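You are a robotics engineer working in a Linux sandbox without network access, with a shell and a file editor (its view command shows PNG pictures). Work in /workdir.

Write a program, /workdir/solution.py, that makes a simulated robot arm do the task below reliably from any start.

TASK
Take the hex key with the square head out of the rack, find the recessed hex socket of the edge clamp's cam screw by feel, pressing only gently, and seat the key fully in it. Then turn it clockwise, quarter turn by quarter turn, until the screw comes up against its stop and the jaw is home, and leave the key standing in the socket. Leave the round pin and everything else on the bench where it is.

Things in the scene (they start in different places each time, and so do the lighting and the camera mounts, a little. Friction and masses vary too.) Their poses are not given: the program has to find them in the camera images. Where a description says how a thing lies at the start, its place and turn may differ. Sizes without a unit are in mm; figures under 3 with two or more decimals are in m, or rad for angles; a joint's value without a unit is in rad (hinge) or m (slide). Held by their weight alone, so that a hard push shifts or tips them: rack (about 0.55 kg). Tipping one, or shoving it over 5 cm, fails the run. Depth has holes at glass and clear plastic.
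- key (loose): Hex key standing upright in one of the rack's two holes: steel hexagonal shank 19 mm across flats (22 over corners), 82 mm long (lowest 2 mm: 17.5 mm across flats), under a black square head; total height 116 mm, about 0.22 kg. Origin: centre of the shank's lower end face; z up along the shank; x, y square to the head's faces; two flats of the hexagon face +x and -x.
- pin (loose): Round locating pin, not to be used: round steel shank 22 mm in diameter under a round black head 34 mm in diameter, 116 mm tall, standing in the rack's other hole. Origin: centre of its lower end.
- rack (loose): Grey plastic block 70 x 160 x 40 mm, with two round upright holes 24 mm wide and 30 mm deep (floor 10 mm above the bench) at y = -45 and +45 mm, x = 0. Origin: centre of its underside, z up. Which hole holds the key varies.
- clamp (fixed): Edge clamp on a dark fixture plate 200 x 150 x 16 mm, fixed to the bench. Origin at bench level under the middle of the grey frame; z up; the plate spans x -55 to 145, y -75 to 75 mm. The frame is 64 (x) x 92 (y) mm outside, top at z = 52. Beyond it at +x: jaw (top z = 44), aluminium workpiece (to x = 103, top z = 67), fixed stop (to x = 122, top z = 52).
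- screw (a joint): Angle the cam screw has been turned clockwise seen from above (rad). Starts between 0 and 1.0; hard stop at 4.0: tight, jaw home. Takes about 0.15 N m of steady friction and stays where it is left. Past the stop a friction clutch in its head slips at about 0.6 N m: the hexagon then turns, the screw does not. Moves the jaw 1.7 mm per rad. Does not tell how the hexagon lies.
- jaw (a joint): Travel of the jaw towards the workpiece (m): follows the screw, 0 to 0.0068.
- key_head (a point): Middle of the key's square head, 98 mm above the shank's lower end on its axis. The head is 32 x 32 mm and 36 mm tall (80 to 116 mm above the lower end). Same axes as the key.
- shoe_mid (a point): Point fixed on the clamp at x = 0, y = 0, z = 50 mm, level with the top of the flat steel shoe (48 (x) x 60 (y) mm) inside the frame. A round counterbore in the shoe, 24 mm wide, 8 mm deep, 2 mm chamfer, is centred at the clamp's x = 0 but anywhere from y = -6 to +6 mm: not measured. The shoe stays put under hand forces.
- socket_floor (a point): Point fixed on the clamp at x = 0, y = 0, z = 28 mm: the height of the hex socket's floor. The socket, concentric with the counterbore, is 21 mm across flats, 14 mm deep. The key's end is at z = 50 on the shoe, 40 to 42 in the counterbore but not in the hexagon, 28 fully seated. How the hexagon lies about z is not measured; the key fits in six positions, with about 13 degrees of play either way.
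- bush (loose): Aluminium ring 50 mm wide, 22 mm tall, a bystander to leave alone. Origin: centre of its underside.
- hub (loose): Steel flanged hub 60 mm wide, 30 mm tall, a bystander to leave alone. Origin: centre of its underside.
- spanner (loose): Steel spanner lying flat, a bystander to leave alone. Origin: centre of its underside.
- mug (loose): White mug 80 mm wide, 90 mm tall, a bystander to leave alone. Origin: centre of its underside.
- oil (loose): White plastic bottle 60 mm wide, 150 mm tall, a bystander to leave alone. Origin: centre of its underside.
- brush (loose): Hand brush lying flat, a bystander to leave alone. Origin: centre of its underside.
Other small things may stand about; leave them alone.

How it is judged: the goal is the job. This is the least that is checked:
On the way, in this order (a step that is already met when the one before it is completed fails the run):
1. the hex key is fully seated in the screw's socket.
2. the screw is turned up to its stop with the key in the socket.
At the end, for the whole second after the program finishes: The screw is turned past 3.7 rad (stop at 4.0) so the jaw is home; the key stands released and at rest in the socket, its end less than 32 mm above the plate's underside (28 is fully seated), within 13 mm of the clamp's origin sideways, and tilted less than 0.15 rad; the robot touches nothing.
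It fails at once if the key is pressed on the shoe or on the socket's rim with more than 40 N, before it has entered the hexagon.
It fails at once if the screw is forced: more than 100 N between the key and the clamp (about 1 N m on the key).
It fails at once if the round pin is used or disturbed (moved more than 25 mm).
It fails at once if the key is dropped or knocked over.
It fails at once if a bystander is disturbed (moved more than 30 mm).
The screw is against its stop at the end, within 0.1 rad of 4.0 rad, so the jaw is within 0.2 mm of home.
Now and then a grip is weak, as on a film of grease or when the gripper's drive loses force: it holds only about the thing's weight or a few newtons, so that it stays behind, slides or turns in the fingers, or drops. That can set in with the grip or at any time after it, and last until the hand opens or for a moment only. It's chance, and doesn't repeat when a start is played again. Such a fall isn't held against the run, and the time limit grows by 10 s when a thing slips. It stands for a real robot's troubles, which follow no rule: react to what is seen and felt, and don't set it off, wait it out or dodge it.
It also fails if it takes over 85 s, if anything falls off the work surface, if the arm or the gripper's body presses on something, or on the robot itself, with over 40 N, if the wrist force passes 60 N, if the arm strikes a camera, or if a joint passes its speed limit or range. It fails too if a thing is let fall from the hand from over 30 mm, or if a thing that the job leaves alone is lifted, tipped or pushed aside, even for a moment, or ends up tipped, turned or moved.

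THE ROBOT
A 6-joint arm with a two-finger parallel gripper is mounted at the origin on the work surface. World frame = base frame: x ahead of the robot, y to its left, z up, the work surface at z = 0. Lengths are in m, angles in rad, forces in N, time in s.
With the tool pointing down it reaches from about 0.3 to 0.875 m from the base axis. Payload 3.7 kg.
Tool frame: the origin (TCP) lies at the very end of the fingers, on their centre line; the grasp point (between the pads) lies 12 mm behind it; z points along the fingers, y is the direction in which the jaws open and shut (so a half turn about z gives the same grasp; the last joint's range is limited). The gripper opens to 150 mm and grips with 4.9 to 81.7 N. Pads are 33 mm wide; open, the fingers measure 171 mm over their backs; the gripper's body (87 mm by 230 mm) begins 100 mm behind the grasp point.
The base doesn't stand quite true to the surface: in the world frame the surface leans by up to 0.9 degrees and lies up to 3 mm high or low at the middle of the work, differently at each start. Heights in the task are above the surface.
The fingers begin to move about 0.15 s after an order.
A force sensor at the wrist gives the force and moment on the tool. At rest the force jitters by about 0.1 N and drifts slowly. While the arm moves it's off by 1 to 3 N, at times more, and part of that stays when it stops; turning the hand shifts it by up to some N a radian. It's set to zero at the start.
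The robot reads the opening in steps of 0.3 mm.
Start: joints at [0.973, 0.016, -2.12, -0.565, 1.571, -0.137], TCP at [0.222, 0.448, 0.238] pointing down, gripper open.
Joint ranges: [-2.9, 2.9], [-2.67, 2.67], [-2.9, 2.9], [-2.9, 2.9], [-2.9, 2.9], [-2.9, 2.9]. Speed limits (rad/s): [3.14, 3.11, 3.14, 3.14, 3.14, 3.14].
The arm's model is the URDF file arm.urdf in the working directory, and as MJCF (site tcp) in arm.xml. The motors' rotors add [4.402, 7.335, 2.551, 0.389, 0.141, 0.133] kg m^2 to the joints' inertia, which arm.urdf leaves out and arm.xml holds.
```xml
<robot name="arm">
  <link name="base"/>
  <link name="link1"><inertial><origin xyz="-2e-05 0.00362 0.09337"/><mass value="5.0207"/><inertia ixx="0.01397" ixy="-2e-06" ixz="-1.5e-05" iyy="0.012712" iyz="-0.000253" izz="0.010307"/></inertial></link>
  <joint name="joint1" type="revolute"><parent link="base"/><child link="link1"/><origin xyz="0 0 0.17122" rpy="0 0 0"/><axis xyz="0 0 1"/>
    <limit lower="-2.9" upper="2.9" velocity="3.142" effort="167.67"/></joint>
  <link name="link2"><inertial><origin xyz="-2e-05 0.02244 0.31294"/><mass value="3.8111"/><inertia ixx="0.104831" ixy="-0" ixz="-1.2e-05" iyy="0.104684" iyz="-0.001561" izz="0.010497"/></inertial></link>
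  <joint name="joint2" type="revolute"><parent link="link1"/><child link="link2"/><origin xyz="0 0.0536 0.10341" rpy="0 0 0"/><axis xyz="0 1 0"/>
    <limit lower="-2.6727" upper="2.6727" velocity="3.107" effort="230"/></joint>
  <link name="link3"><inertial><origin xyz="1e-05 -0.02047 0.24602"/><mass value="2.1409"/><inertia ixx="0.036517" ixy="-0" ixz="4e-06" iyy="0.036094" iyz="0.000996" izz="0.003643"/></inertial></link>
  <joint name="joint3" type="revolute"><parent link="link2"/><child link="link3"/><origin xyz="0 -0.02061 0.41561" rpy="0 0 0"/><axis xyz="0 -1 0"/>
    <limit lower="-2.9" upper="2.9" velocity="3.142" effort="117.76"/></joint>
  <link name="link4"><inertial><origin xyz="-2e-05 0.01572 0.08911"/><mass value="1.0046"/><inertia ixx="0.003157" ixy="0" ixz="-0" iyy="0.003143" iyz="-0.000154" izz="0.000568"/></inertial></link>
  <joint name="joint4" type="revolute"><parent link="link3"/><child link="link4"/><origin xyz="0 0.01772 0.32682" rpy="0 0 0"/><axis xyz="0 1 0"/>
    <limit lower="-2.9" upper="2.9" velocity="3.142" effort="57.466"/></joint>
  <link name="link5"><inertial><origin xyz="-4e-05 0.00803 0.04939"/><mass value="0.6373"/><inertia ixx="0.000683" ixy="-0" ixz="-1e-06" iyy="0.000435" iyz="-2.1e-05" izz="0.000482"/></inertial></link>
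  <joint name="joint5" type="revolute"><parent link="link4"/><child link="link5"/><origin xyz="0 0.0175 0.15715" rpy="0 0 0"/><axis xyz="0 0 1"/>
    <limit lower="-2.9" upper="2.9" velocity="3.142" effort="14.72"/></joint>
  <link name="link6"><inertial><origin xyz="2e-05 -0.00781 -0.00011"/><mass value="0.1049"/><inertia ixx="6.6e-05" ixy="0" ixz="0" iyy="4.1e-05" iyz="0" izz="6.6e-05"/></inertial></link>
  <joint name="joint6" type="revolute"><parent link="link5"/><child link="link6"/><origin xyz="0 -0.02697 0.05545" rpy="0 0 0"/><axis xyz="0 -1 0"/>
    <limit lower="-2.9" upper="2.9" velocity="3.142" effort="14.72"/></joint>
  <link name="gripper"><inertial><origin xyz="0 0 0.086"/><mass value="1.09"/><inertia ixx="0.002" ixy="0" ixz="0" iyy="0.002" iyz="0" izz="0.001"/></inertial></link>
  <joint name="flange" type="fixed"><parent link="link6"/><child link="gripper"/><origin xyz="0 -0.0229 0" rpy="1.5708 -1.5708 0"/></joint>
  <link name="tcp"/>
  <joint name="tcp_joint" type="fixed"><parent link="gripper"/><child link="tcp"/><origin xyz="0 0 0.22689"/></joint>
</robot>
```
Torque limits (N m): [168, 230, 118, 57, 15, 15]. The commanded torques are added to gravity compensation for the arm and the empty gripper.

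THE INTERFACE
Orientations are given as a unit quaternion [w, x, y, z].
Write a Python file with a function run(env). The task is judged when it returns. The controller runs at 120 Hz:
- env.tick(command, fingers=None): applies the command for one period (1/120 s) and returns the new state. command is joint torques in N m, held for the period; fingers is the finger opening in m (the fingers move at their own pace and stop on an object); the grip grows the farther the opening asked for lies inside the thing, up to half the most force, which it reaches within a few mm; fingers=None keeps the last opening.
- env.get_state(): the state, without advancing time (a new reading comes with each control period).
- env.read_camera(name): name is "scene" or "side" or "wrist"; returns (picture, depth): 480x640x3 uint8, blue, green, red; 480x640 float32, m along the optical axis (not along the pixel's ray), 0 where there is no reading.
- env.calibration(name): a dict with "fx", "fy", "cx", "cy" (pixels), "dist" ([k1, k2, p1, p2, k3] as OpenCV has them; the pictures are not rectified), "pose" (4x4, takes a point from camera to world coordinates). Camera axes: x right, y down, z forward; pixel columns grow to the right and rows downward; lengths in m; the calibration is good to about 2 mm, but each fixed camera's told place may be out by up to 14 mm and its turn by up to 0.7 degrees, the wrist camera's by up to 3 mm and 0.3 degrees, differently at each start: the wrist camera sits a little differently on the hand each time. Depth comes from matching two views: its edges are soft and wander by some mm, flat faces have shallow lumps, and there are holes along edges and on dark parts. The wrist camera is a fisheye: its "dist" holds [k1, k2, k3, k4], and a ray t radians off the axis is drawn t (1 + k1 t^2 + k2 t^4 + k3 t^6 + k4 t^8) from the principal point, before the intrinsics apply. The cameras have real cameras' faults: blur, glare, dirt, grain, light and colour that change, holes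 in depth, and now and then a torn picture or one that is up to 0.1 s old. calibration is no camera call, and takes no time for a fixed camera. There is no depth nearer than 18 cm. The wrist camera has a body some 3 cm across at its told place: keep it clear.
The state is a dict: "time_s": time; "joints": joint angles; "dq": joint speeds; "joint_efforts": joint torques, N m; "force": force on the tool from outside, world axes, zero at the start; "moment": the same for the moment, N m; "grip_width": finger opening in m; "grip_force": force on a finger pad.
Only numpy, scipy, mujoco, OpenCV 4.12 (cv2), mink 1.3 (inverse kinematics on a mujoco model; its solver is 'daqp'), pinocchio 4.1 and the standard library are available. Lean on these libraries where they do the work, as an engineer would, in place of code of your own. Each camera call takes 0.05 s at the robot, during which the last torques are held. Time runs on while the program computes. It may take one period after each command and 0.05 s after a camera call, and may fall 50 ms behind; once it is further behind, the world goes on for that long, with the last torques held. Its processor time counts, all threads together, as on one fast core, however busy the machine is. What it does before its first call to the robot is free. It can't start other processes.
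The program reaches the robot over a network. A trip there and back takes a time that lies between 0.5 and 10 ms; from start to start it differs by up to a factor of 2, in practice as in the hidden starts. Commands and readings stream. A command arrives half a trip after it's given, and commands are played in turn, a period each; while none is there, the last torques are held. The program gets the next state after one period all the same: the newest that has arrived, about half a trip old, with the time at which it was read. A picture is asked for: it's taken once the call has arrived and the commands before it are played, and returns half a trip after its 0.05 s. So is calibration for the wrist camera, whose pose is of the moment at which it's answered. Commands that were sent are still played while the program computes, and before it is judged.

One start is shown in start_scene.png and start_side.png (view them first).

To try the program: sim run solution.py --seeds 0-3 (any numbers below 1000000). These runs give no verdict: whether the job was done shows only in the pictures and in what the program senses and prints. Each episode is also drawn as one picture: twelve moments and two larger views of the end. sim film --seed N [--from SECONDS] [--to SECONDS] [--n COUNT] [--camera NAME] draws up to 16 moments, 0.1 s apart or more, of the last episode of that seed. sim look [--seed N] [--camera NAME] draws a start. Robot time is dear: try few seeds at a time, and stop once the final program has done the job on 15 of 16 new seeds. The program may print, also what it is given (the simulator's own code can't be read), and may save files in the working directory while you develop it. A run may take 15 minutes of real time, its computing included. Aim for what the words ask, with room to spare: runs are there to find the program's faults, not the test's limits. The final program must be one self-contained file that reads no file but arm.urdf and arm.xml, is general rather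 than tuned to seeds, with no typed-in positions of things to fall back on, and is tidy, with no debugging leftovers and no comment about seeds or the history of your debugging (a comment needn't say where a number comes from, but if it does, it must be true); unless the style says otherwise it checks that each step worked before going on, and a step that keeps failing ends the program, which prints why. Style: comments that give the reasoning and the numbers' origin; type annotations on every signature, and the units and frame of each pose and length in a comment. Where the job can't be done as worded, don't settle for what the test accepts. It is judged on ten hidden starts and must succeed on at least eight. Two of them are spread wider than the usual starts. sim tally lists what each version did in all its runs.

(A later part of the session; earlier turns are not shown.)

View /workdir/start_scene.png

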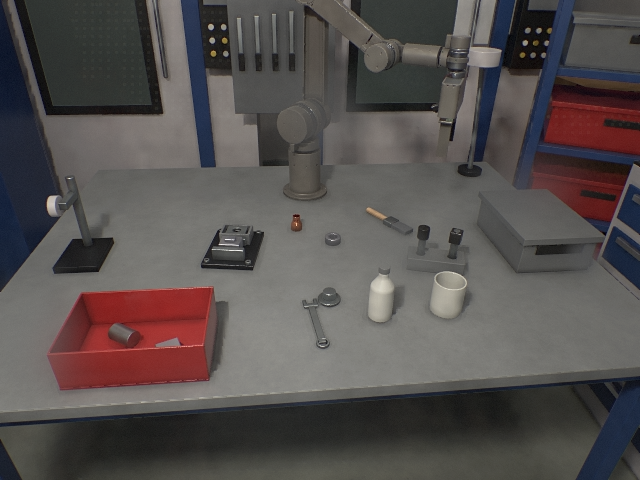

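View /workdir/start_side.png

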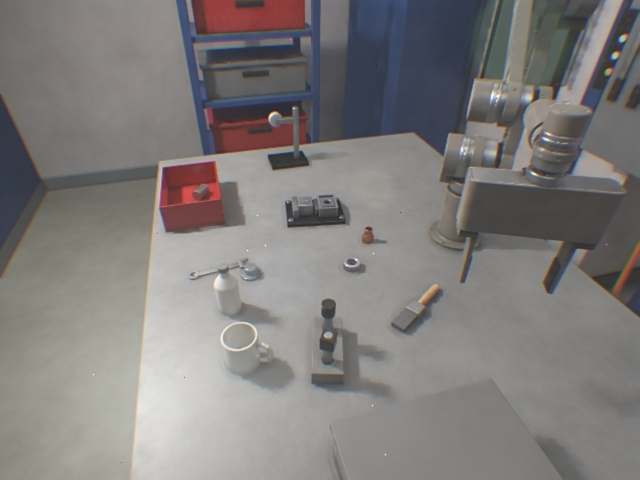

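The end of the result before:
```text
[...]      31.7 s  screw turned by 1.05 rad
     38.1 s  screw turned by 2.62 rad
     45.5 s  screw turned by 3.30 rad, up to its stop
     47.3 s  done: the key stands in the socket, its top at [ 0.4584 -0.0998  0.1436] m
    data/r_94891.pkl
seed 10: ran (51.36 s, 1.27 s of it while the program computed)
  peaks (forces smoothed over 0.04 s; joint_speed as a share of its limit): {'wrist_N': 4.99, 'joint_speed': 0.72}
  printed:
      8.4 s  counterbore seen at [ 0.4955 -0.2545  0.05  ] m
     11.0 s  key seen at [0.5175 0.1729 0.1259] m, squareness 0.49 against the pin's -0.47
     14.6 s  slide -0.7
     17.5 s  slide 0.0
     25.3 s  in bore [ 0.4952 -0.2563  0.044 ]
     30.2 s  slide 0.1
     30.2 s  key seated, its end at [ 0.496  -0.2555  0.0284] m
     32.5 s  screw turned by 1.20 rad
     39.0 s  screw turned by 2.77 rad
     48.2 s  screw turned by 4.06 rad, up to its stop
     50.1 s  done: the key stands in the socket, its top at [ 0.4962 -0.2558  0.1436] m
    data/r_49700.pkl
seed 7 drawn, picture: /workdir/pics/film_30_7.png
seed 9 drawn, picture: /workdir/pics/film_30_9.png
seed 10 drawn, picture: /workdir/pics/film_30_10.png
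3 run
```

```bash
cd /workdir; awk 'length>100' solution.py; sed -n 1,66p solution.py; sim run solution.py --seeds 100-107
```

```text
"""Take the hex key from its rack, seat it in the clamp's cam screw and turn the screw home.

The fixed cameras place the rack and the clamp roughly and the wrist camera measures them.
From just above the counterbore on, the key is led by touch: in a spiral into it, round until
the hexagon lines up, down to the floor, and on by regripped quarter turns until the torque
rises. After every release the key is looked at again, so a slip is met like any other regrip.

Units are m, rad, s, N and N m. Poses are in the bench frame unless a comment names another:
the world frame, tilted and shifted so that the measured work surface is z = 0. A yaw is
about its z axis, so a clockwise turn seen from above lowers the yaw.
"""
from dataclasses import dataclass
from typing import Any, Callable, Literal, Optional

import cv2
import mink
import mujoco
import numpy as np
from scipy.spatial import KDTree
from scipy.spatial.transform import Rotation

Array = np.ndarray
Box = tuple[float, float, float, float, float]  # x0, x1, y0, y1, top: m, in the thing's frame

DT = 1 / 120  # s, control period
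UP = np.array([0.0, 0.0, 1.0])
QUARTER = np.pi / 2

# Sizes and heights above the bench (m), from the task's description.
KEY_LENGTH = 0.116
HEAD_WIDTH, HEAD_HEIGHT = 0.032, 0.036
PIN_HEAD_RADIUS = 0.017
RACK_FLOOR, RACK_TOP, RACK_HOLE_Y = 0.010, 0.040, 0.045
SHOE_TOP, HEXAGON_RIM, SOCKET_FLOOR = 0.050, 0.042, 0.028
PLATE_MIDDLE_X = 0.045  # m, clamp frame
RACK: list[Box] = [(-0.035, 0.035, -0.080, 0.080, RACK_TOP),
                   (-0.016, 0.016, -0.061, -0.029, RACK_FLOOR + KEY_LENGTH),
                   (-0.016, 0.016, 0.029, 0.061, RACK_FLOOR + KEY_LENGTH)]
# Plate, frame, jaw, workpiece, stop. Sizes that the description leaves out are rough estimates.
CLAMP: list[Box] = [(-0.055, 0.145, -0.075, 0.075, 0.016), (-0.032, 0.032, -0.046, 0.046, 0.052),
                    (0.032, 0.047, -0.035, 0.035, 0.044), (0.047, 0.103, -0.032, 0.032, 0.062),
                    (0.103, 0.122, -0.047, 0.047, 0.052)]

GRASP_TO_TCP = 0.012  # m, along the tool's z
TCP_BELOW_TOP = HEAD_HEIGHT / 2 + GRASP_TO_TCP  # m: puts the grasp point at the head's middle
TCP_TO_END = KEY_LENGTH - TCP_BELOW_TOP  # m, from the TCP down to the end of a key so held
LYING_SLOPE = 0.07  # rad, of a key lying on the bench: its head props it up 5 to 6.5 mm in 80
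FLANGE_TO_TCP = 0.227  # m, from the arm's model
SEATED = SOCKET_FLOOR + 0.003  # m: a key's end seen below this is on the socket's floor
HOVER = 0.015  # m, TCP above the key's top when the hand is clear of it
NEAREST, FARTHEST = 0.32, 0.85  # m from the base's axis: a little inside the arm's reach
TRAVEL_Z = 0.19  # m, TCP height that clears the tallest bystander (0.15)
OPEN = 0.056  # m, finger opening that clears the head's 45 mm diagonal
SHUT = 0.020  # m, far enough inside the head for the full grip


class Failure(Exception):
    """A step cannot be completed; the message says why."""


class Slip(Exception):
    """The fingers no longer hold the key as they should."""


def heading(yaw: float) -> Array:
    """Level unit vector at this yaw."""
seed 100: ran (42.45 s, 1.42 s of it while the program computed)
  peaks (forces smoothed over 0.04 s; joint_speed as a share of its limit): {'wrist_N': 5.0, 'joint_speed': 0.72}
  printed:
      8.3 s  counterbore seen at [ 0.4443 -0.1533  0.0499] m
     10.9 s  key seen at [0.5935 0.1603 0.1259] m, squareness 0.52 against the pin's -0.42
     22.3 s  key seated, its end at [ 0.4451 -0.1537  0.0286] m
     24.6 s  screw turned by 1.24 rad
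     31.2 s  screw turned by 2.73 rad
     39.3 s  screw turned by 3.67 rad, up to its stop
     41.1 s  done: the key stands in the socket, its top at [ 0.4456 -0.1526  0.1437] m
seed 101: ran (41.05 s, 1.43 s of it while the program computed)
  peaks (forces smoothed over 0.04 s; joint_speed as a share of its limit): {'wrist_N': 5.28, 'joint_speed': 0.73}
  printed:
      8.5 s  counterbore seen at [ 0.6515 -0.1541  0.0499] m
     11.1 s  key seen at [0.4968 0.2182 0.1258] m, squareness 0.42 against the pin's -0.42
     22.4 s  key seated, its end at [ 0.6518 -0.1534  0.0285] m
     24.8 s  screw turned by 1.15 rad
     31.2 s  screw turned by 2.72 rad
     37.9 s  screw turned by 3.21 rad, up to its stop
     39.8 s  done: the key stands in the socket, its top at [ 0.6525 -0.1529  0.1435] m
seed 102: ran (43.29 s, 1.43 s of it while the program computed)
  peaks (forces smoothed over 0.04 s; joint_speed as a share of its limit): {'wrist_N': 4.96, 'joint_speed': 0.73}
  printed:
      8.2 s  counterbore seen at [ 0.4685 -0.1521  0.0499] m
     10.9 s  key seen at [0.4463 0.0932 0.1258] m, squareness 0.44 against the pin's -0.40
     22.9 s  key seated, its end at [ 0.4689 -0.1523  0.0285] m
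     25.3 s  screw turned by 1.19 rad
     31.7 s  screw turned by 2.75 rad
     40.2 s  screw turned by 3.85 rad, up to its stop
     42.0 s  done: the key stands in the socket, its top at [ 0.4691 -0.1516  0.1437] m
seed 103: ran (46.91 s, 1.41 s of it while the program computed)
  peaks (forces smoothed over 0.04 s; joint_speed as a share of its limit): {'wrist_N': 4.91, 'joint_speed': 0.71}
  printed:
      8.6 s  counterbore seen at [ 0.5378 -0.2724  0.0498] m
     11.2 s  key seen at [0.5991 0.2184 0.1259] m, squareness 0.45 against the pin's -0.44
     25.2 s  key seated, its end at [ 0.5375 -0.2734  0.0283] m
     27.5 s  screw turned by 1.15 rad
     34.0 s  screw turned by 2.66 rad
     43.8 s  screw turned by 4.14 rad, up to its stop
     45.6 s  done: the key stands in the socket, its top at [ 0.5392 -0.2731  0.1436] m
seed 104: ran (46.48 s, 1.48 s of it while the program computed)
  peaks (forces smoothed over 0.04 s; joint_speed as a share of its limit): {'wrist_N': 6.41, 'joint_speed': 0.72}
  printed:
      8.3 s  counterbore seen at [ 0.4854 -0.1756  0.0498] m
     10.9 s  key seen at [0.5858 0.2645 0.1259] m, squareness 0.47 against the pin's -0.33
     24.4 s  slip: the key has slid in the fingers
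     29.8 s  screw turned by 1.27 rad
     36.4 s  screw turned by 2.84 rad
     43.4 s  screw turned by 3.42 rad, up to its stop
     45.2 s  done: the key stands in the socket, its top at [ 0.4865 -0.1746  0.1434] m
seed 105: ran (43.09 s, 1.39 s of it while the program computed)
  peaks (forces smoothed over 0.04 s; joint_speed as a share of its limit): {'wrist_N': 4.79, 'joint_speed': 0.72}
  printed:
      8.0 s  counterbore seen at [ 0.4889 -0.0643  0.05  ] m
     10.6 s  key seen at [0.5458 0.2214 0.1258] m, squareness 0.53 against the pin's -0.40
     22.4 s  key seated, its end at [ 0.4893 -0.0643  0.0285] m
     24.7 s  screw turned by 1.19 rad
     31.2 s  screw turned by 2.75 rad
     40.0 s  screw turned by 3.96 rad, up to its stop
     41.8 s  done: the key stands in the socket, its top at [ 0.4896 -0.0654  0.1436] m
seed 106: ran (45.5 s, 1.31 s of it while the program computed)
  peaks (forces smoothed over 0.04 s; joint_speed as a share of its limit): {'wrist_N': 5.27, 'joint_speed': 0.72}
  printed:
      8.4 s  counterbore seen at [ 0.552  -0.2096  0.0498] m
     11.0 s  key seen at [0.5858 0.339  0.1259] m, squareness 0.63 against the pin's -0.38
     24.4 s  key seated, its end at [ 0.5526 -0.2098  0.0281] m
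     26.7 s  screw turned by 1.25 rad
     33.2 s  screw turned by 2.81 rad
     42.4 s  screw turned by 4.10 rad, up to its stop
     44.2 s  done: the key stands in the socket, its top at [ 0.5532 -0.2103  0.1433] m
seed 107: ran (41.34 s, 1.43 s of it while the program computed)
  peaks (forces smoothed over 0.04 s; joint_speed as a share of its limit): {'wrist_N': 4.76, 'joint_speed': 0.73}
  printed:
      8.4 s  counterbore seen at [ 0.585  -0.1335  0.0499] m
     11.0 s  key seen at [0.4943 0.0605 0.1256] m, squareness 0.46 against the pin's -0.42
     22.2 s  key seated, its end at [ 0.5858 -0.1335  0.0283] m
     24.5 s  screw turned by 1.46 rad
     31.4 s  screw turned by 3.03 rad
     38.2 s  screw turned by 3.56 rad, up to its stop
     40.0 s  done: the key stands in the socket, its top at [ 0.586  -0.1328  0.1433] m
seed 100 drawn, picture: /workdir/pics/film_38_100.png
seed 101 drawn, picture: /workdir/pics/film_38_101.png
seed 102 drawn, picture: /workdir/pics/film_38_102.png
seed 103 drawn, picture: /workdir/pics/film_38_103.png
seed 104 drawn, picture: /workdir/pics/film_38_104.png
seed 105 drawn, picture: /workdir/pics/film_38_105.png
seed 106 drawn, picture: /workdir/pics/film_38_106.png
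seed 107 drawn, picture: /workdir/pics/film_38_107.png
8 run
```

```bash
cd /workdir; sim run solution.py --seeds 108-115 | grep -v "seen at\|drawn"; sim tally solution.py; python3 - <<'E'
import cv2,glob,numpy as np
for n,r in (('m.png',range(100,108)),('m2.png',range(108,116))):
    T=[]
    for s in r:
        im=cv2.imread(sorted(glob.glob(f'pics/film_*_{s}.png'))[-1])
        t=np.vstack([np.hstack([im[45:205,:300],im[495:655,900:]]),im[675:,600:]]).copy();cv2.putText(t,str(s),(520,190),0,1,(0,255,255),2);T.append(t)
    cv2.imwrite(n,cv2.resize(np.vstack([np.hstack(T[:4]),np.hstack(T[4:])]),None,fx=.83,fy=.83,interpolation=cv2.INTER_AREA))
E
```

View /workdir/m.png

View /workdir/m2.png

```text
seed 108: ran (50.43 s, 1.56 s of it while the program computed)
  peaks (forces smoothed over 0.04 s; joint_speed as a share of its limit): {'wrist_N': 8.22, 'joint_speed': 0.74}
  printed:
     14.8 s  slip: the key stayed 3 mm behind in a grip of 41 N
     28.8 s  key seated, its end at [ 0.6523 -0.0567  0.0281] m
     31.1 s  screw turned by 1.20 rad
     37.6 s  screw turned by 2.72 rad
     47.3 s  screw turned by 4.16 rad, up to its stop
     49.1 s  done: the key stands in the socket, its top at [ 0.6519 -0.0578  0.1436] m
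seed 109: ran (43.61 s, 1.31 s of it while the program computed)
  peaks (forces smoothed over 0.04 s; joint_speed as a share of its limit): {'wrist_N': 4.9, 'joint_speed': 0.72}
  printed:
     23.0 s  key seated, its end at [ 0.5427 -0.1585  0.0283] m
     25.3 s  screw turned by 1.55 rad
     32.4 s  screw turned by 3.12 rad
     40.5 s  screw turned by 4.00 rad, up to its stop
     42.3 s  done: the key stands in the socket, its top at [ 0.5437 -0.1584  0.1431] m
seed 110: ran (43.28 s, 1.32 s of it while the program computed)
  peaks (forces smoothed over 0.04 s; joint_speed as a share of its limit): {'wrist_N': 4.95, 'joint_speed': 0.72}
  printed:
     24.4 s  key seated, its end at [ 0.5172 -0.169   0.0282] m
     26.8 s  screw turned by 1.25 rad
     33.4 s  screw turned by 2.81 rad
     40.2 s  screw turned by 3.32 rad, up to its stop
     42.0 s  done: the key stands in the socket, its top at [ 0.5168 -0.1675  0.1433] m
seed 111: ran (44.42 s, 1.42 s of it while the program computed)
  peaks (forces smoothed over 0.04 s; joint_speed as a share of its limit): {'wrist_N': 5.02, 'joint_speed': 0.72}
  printed:
     23.9 s  key seated, its end at [ 0.4715 -0.1752  0.0283] m
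     26.2 s  screw turned by 1.40 rad
     33.0 s  screw turned by 2.97 rad
     41.3 s  screw turned by 4.01 rad, up to its stop
     43.1 s  done: the key stands in the socket, its top at [ 0.4712 -0.1758  0.1435] m
seed 112: ran (49.03 s, 1.46 s of it while the program computed)
  peaks (forces smoothed over 0.04 s; joint_speed as a share of its limit): {'wrist_N': 7.49, 'joint_speed': 0.75}
  printed:
     14.6 s  slip: the key stayed 4 mm behind in a grip of 41 N
     28.9 s  key seated, its end at [ 0.5704 -0.1617  0.0283] m
     31.2 s  screw turned by 1.23 rad
     37.8 s  screw turned by 2.80 rad
     45.9 s  screw turned by 3.72 rad, up to its stop
     47.7 s  done: the key stands in the socket, its top at [ 0.5696 -0.1626  0.1433] m
seed 113: ran (42.73 s, 1.36 s of it while the program computed)
  peaks (forces smoothed over 0.04 s; joint_speed as a share of its limit): {'wrist_N': 4.75, 'joint_speed': 0.72}
  printed:
     24.5 s  key seated, its end at [ 0.4309 -0.3252  0.0283] m
     26.8 s  screw turned by 1.39 rad
     33.6 s  screw turned by 2.96 rad
     39.6 s  screw turned by 3.20 rad, up to its stop
     41.4 s  done: the key stands in the socket, its top at [ 0.4309 -0.3236  0.1436] m
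seed 114: ran (44.61 s, 1.38 s of it while the program computed)
  peaks (forces smoothed over 0.04 s; joint_speed as a share of its limit): {'wrist_N': 4.85, 'joint_speed': 0.72}
  printed:
     24.5 s  key seated, its end at [ 0.5129 -0.3297  0.0279] m
     26.9 s  screw turned by 1.01 rad
     33.3 s  screw turned by 2.57 rad
     41.5 s  screw turned by 3.57 rad, up to its stop
     43.3 s  done: the key stands in the socket, its top at [ 0.5125 -0.3302  0.1433] m
seed 115: ran (44.44 s, 1.38 s of it while the program computed)
  peaks (forces smoothed over 0.04 s; joint_speed as a share of its limit): {'wrist_N': 4.97, 'joint_speed': 0.74}
  printed:
     23.8 s  key seated, its end at [ 0.5098 -0.1248  0.0281] m
     26.1 s  screw turned by 1.29 rad
     32.7 s  screw turned by 2.86 rad
     41.3 s  screw turned by 4.02 rad, up to its stop
     43.1 s  done: the key stands in the socket, its top at [ 0.5099 -0.1248  0.1433] m
8 run
version 1, probe0.py: 8 runs, on seeds 0-7; peak wrist force 0 N, highest fall 0 mm, largest shift of a thing to be left alone 0 mm
version 2, probe1.py: 2 runs, on seeds 4-5; peak wrist force 2 N, highest fall 0 mm, largest shift of a thing to be left alone 0 mm
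version 3, dev.py: 2 runs, on seeds 0-1; peak wrist force 5 N, highest fall 0 mm, largest shift of a thing to be left alone 0 mm
version 4, dev.py: 6 runs, on seeds 1-6; peak wrist force 6 N, highest fall 0 mm, largest shift of a thing to be left alone 0 mm
version 5, dev.py: 3 runs, on seeds 3-5; peak wrist force 0 N, highest fall 0 mm, largest shift of a thing to be left alone 0 mm
version 6, dev.py: 3 runs, on seeds 3-5; peak wrist force 12 N, highest fall 113 mm, largest shift of a thing to be left alone 0 mm
version 7, dev.py: 3 runs, on seeds 7-9; peak wrist force 8 N, highest fall 5 mm, largest shift of a thing to be left alone 0 mm
version 8, dev.py: 3 runs, on seeds 7,9-10; peak wrist force 5 N, highest fall 0 mm, largest shift of a thing to be left alone 0 mm
version 9, solution.py as it stands: 16 runs, on seeds 100-115; peak wrist force 8 N, highest fall 0 mm, largest shift of a thing to be left alone 0 mm
```

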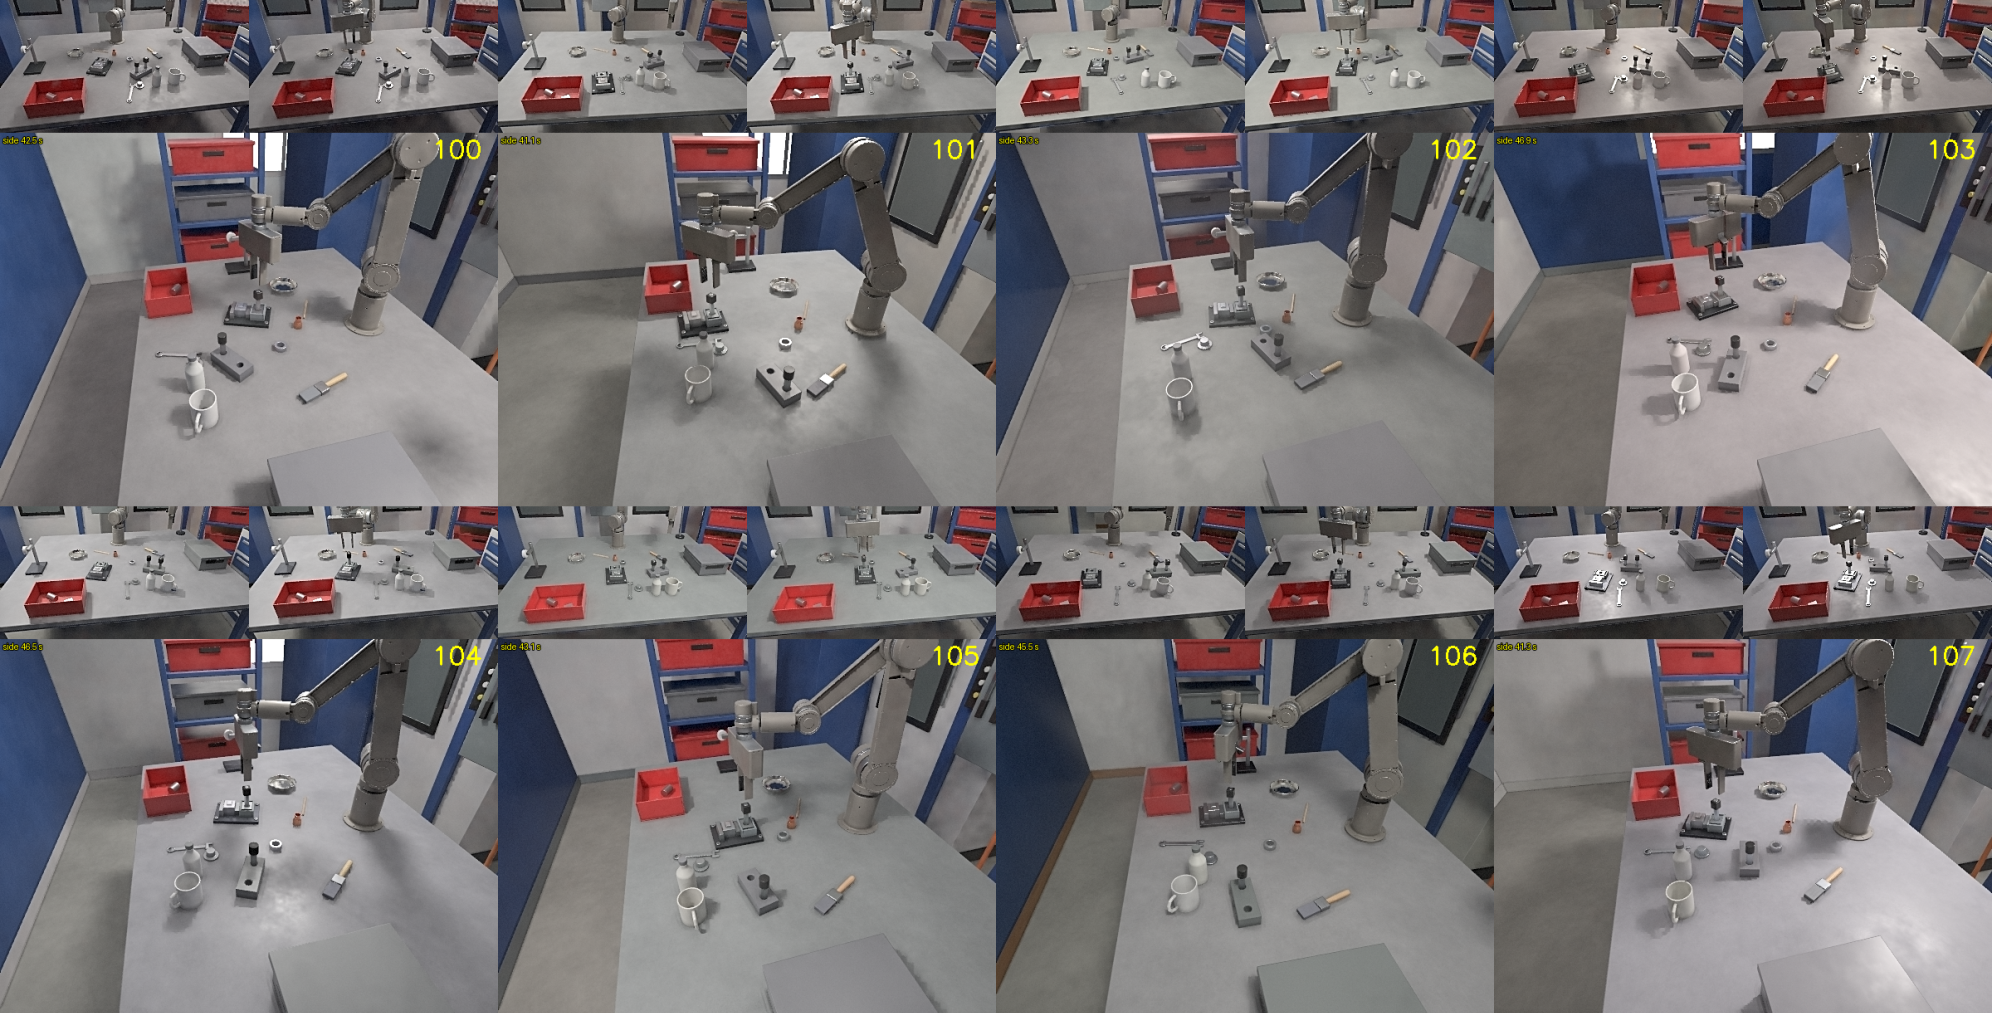

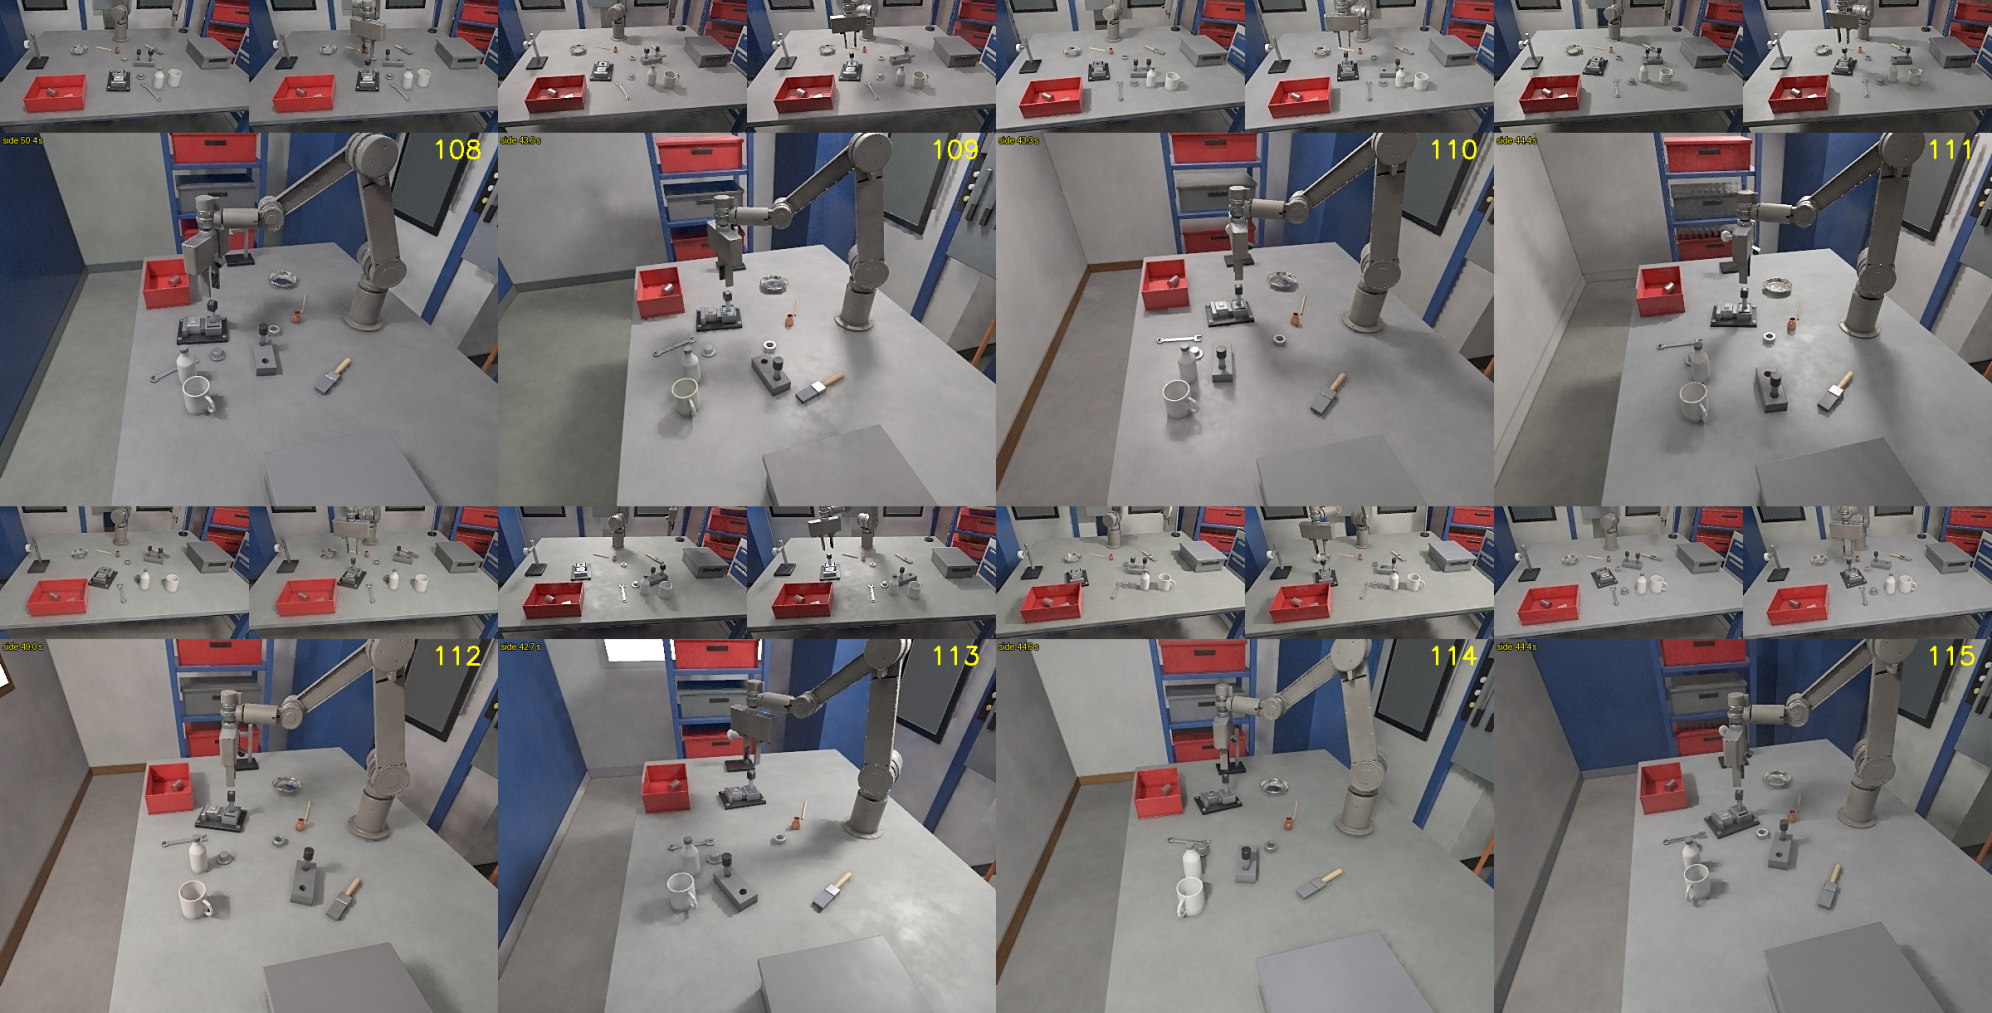

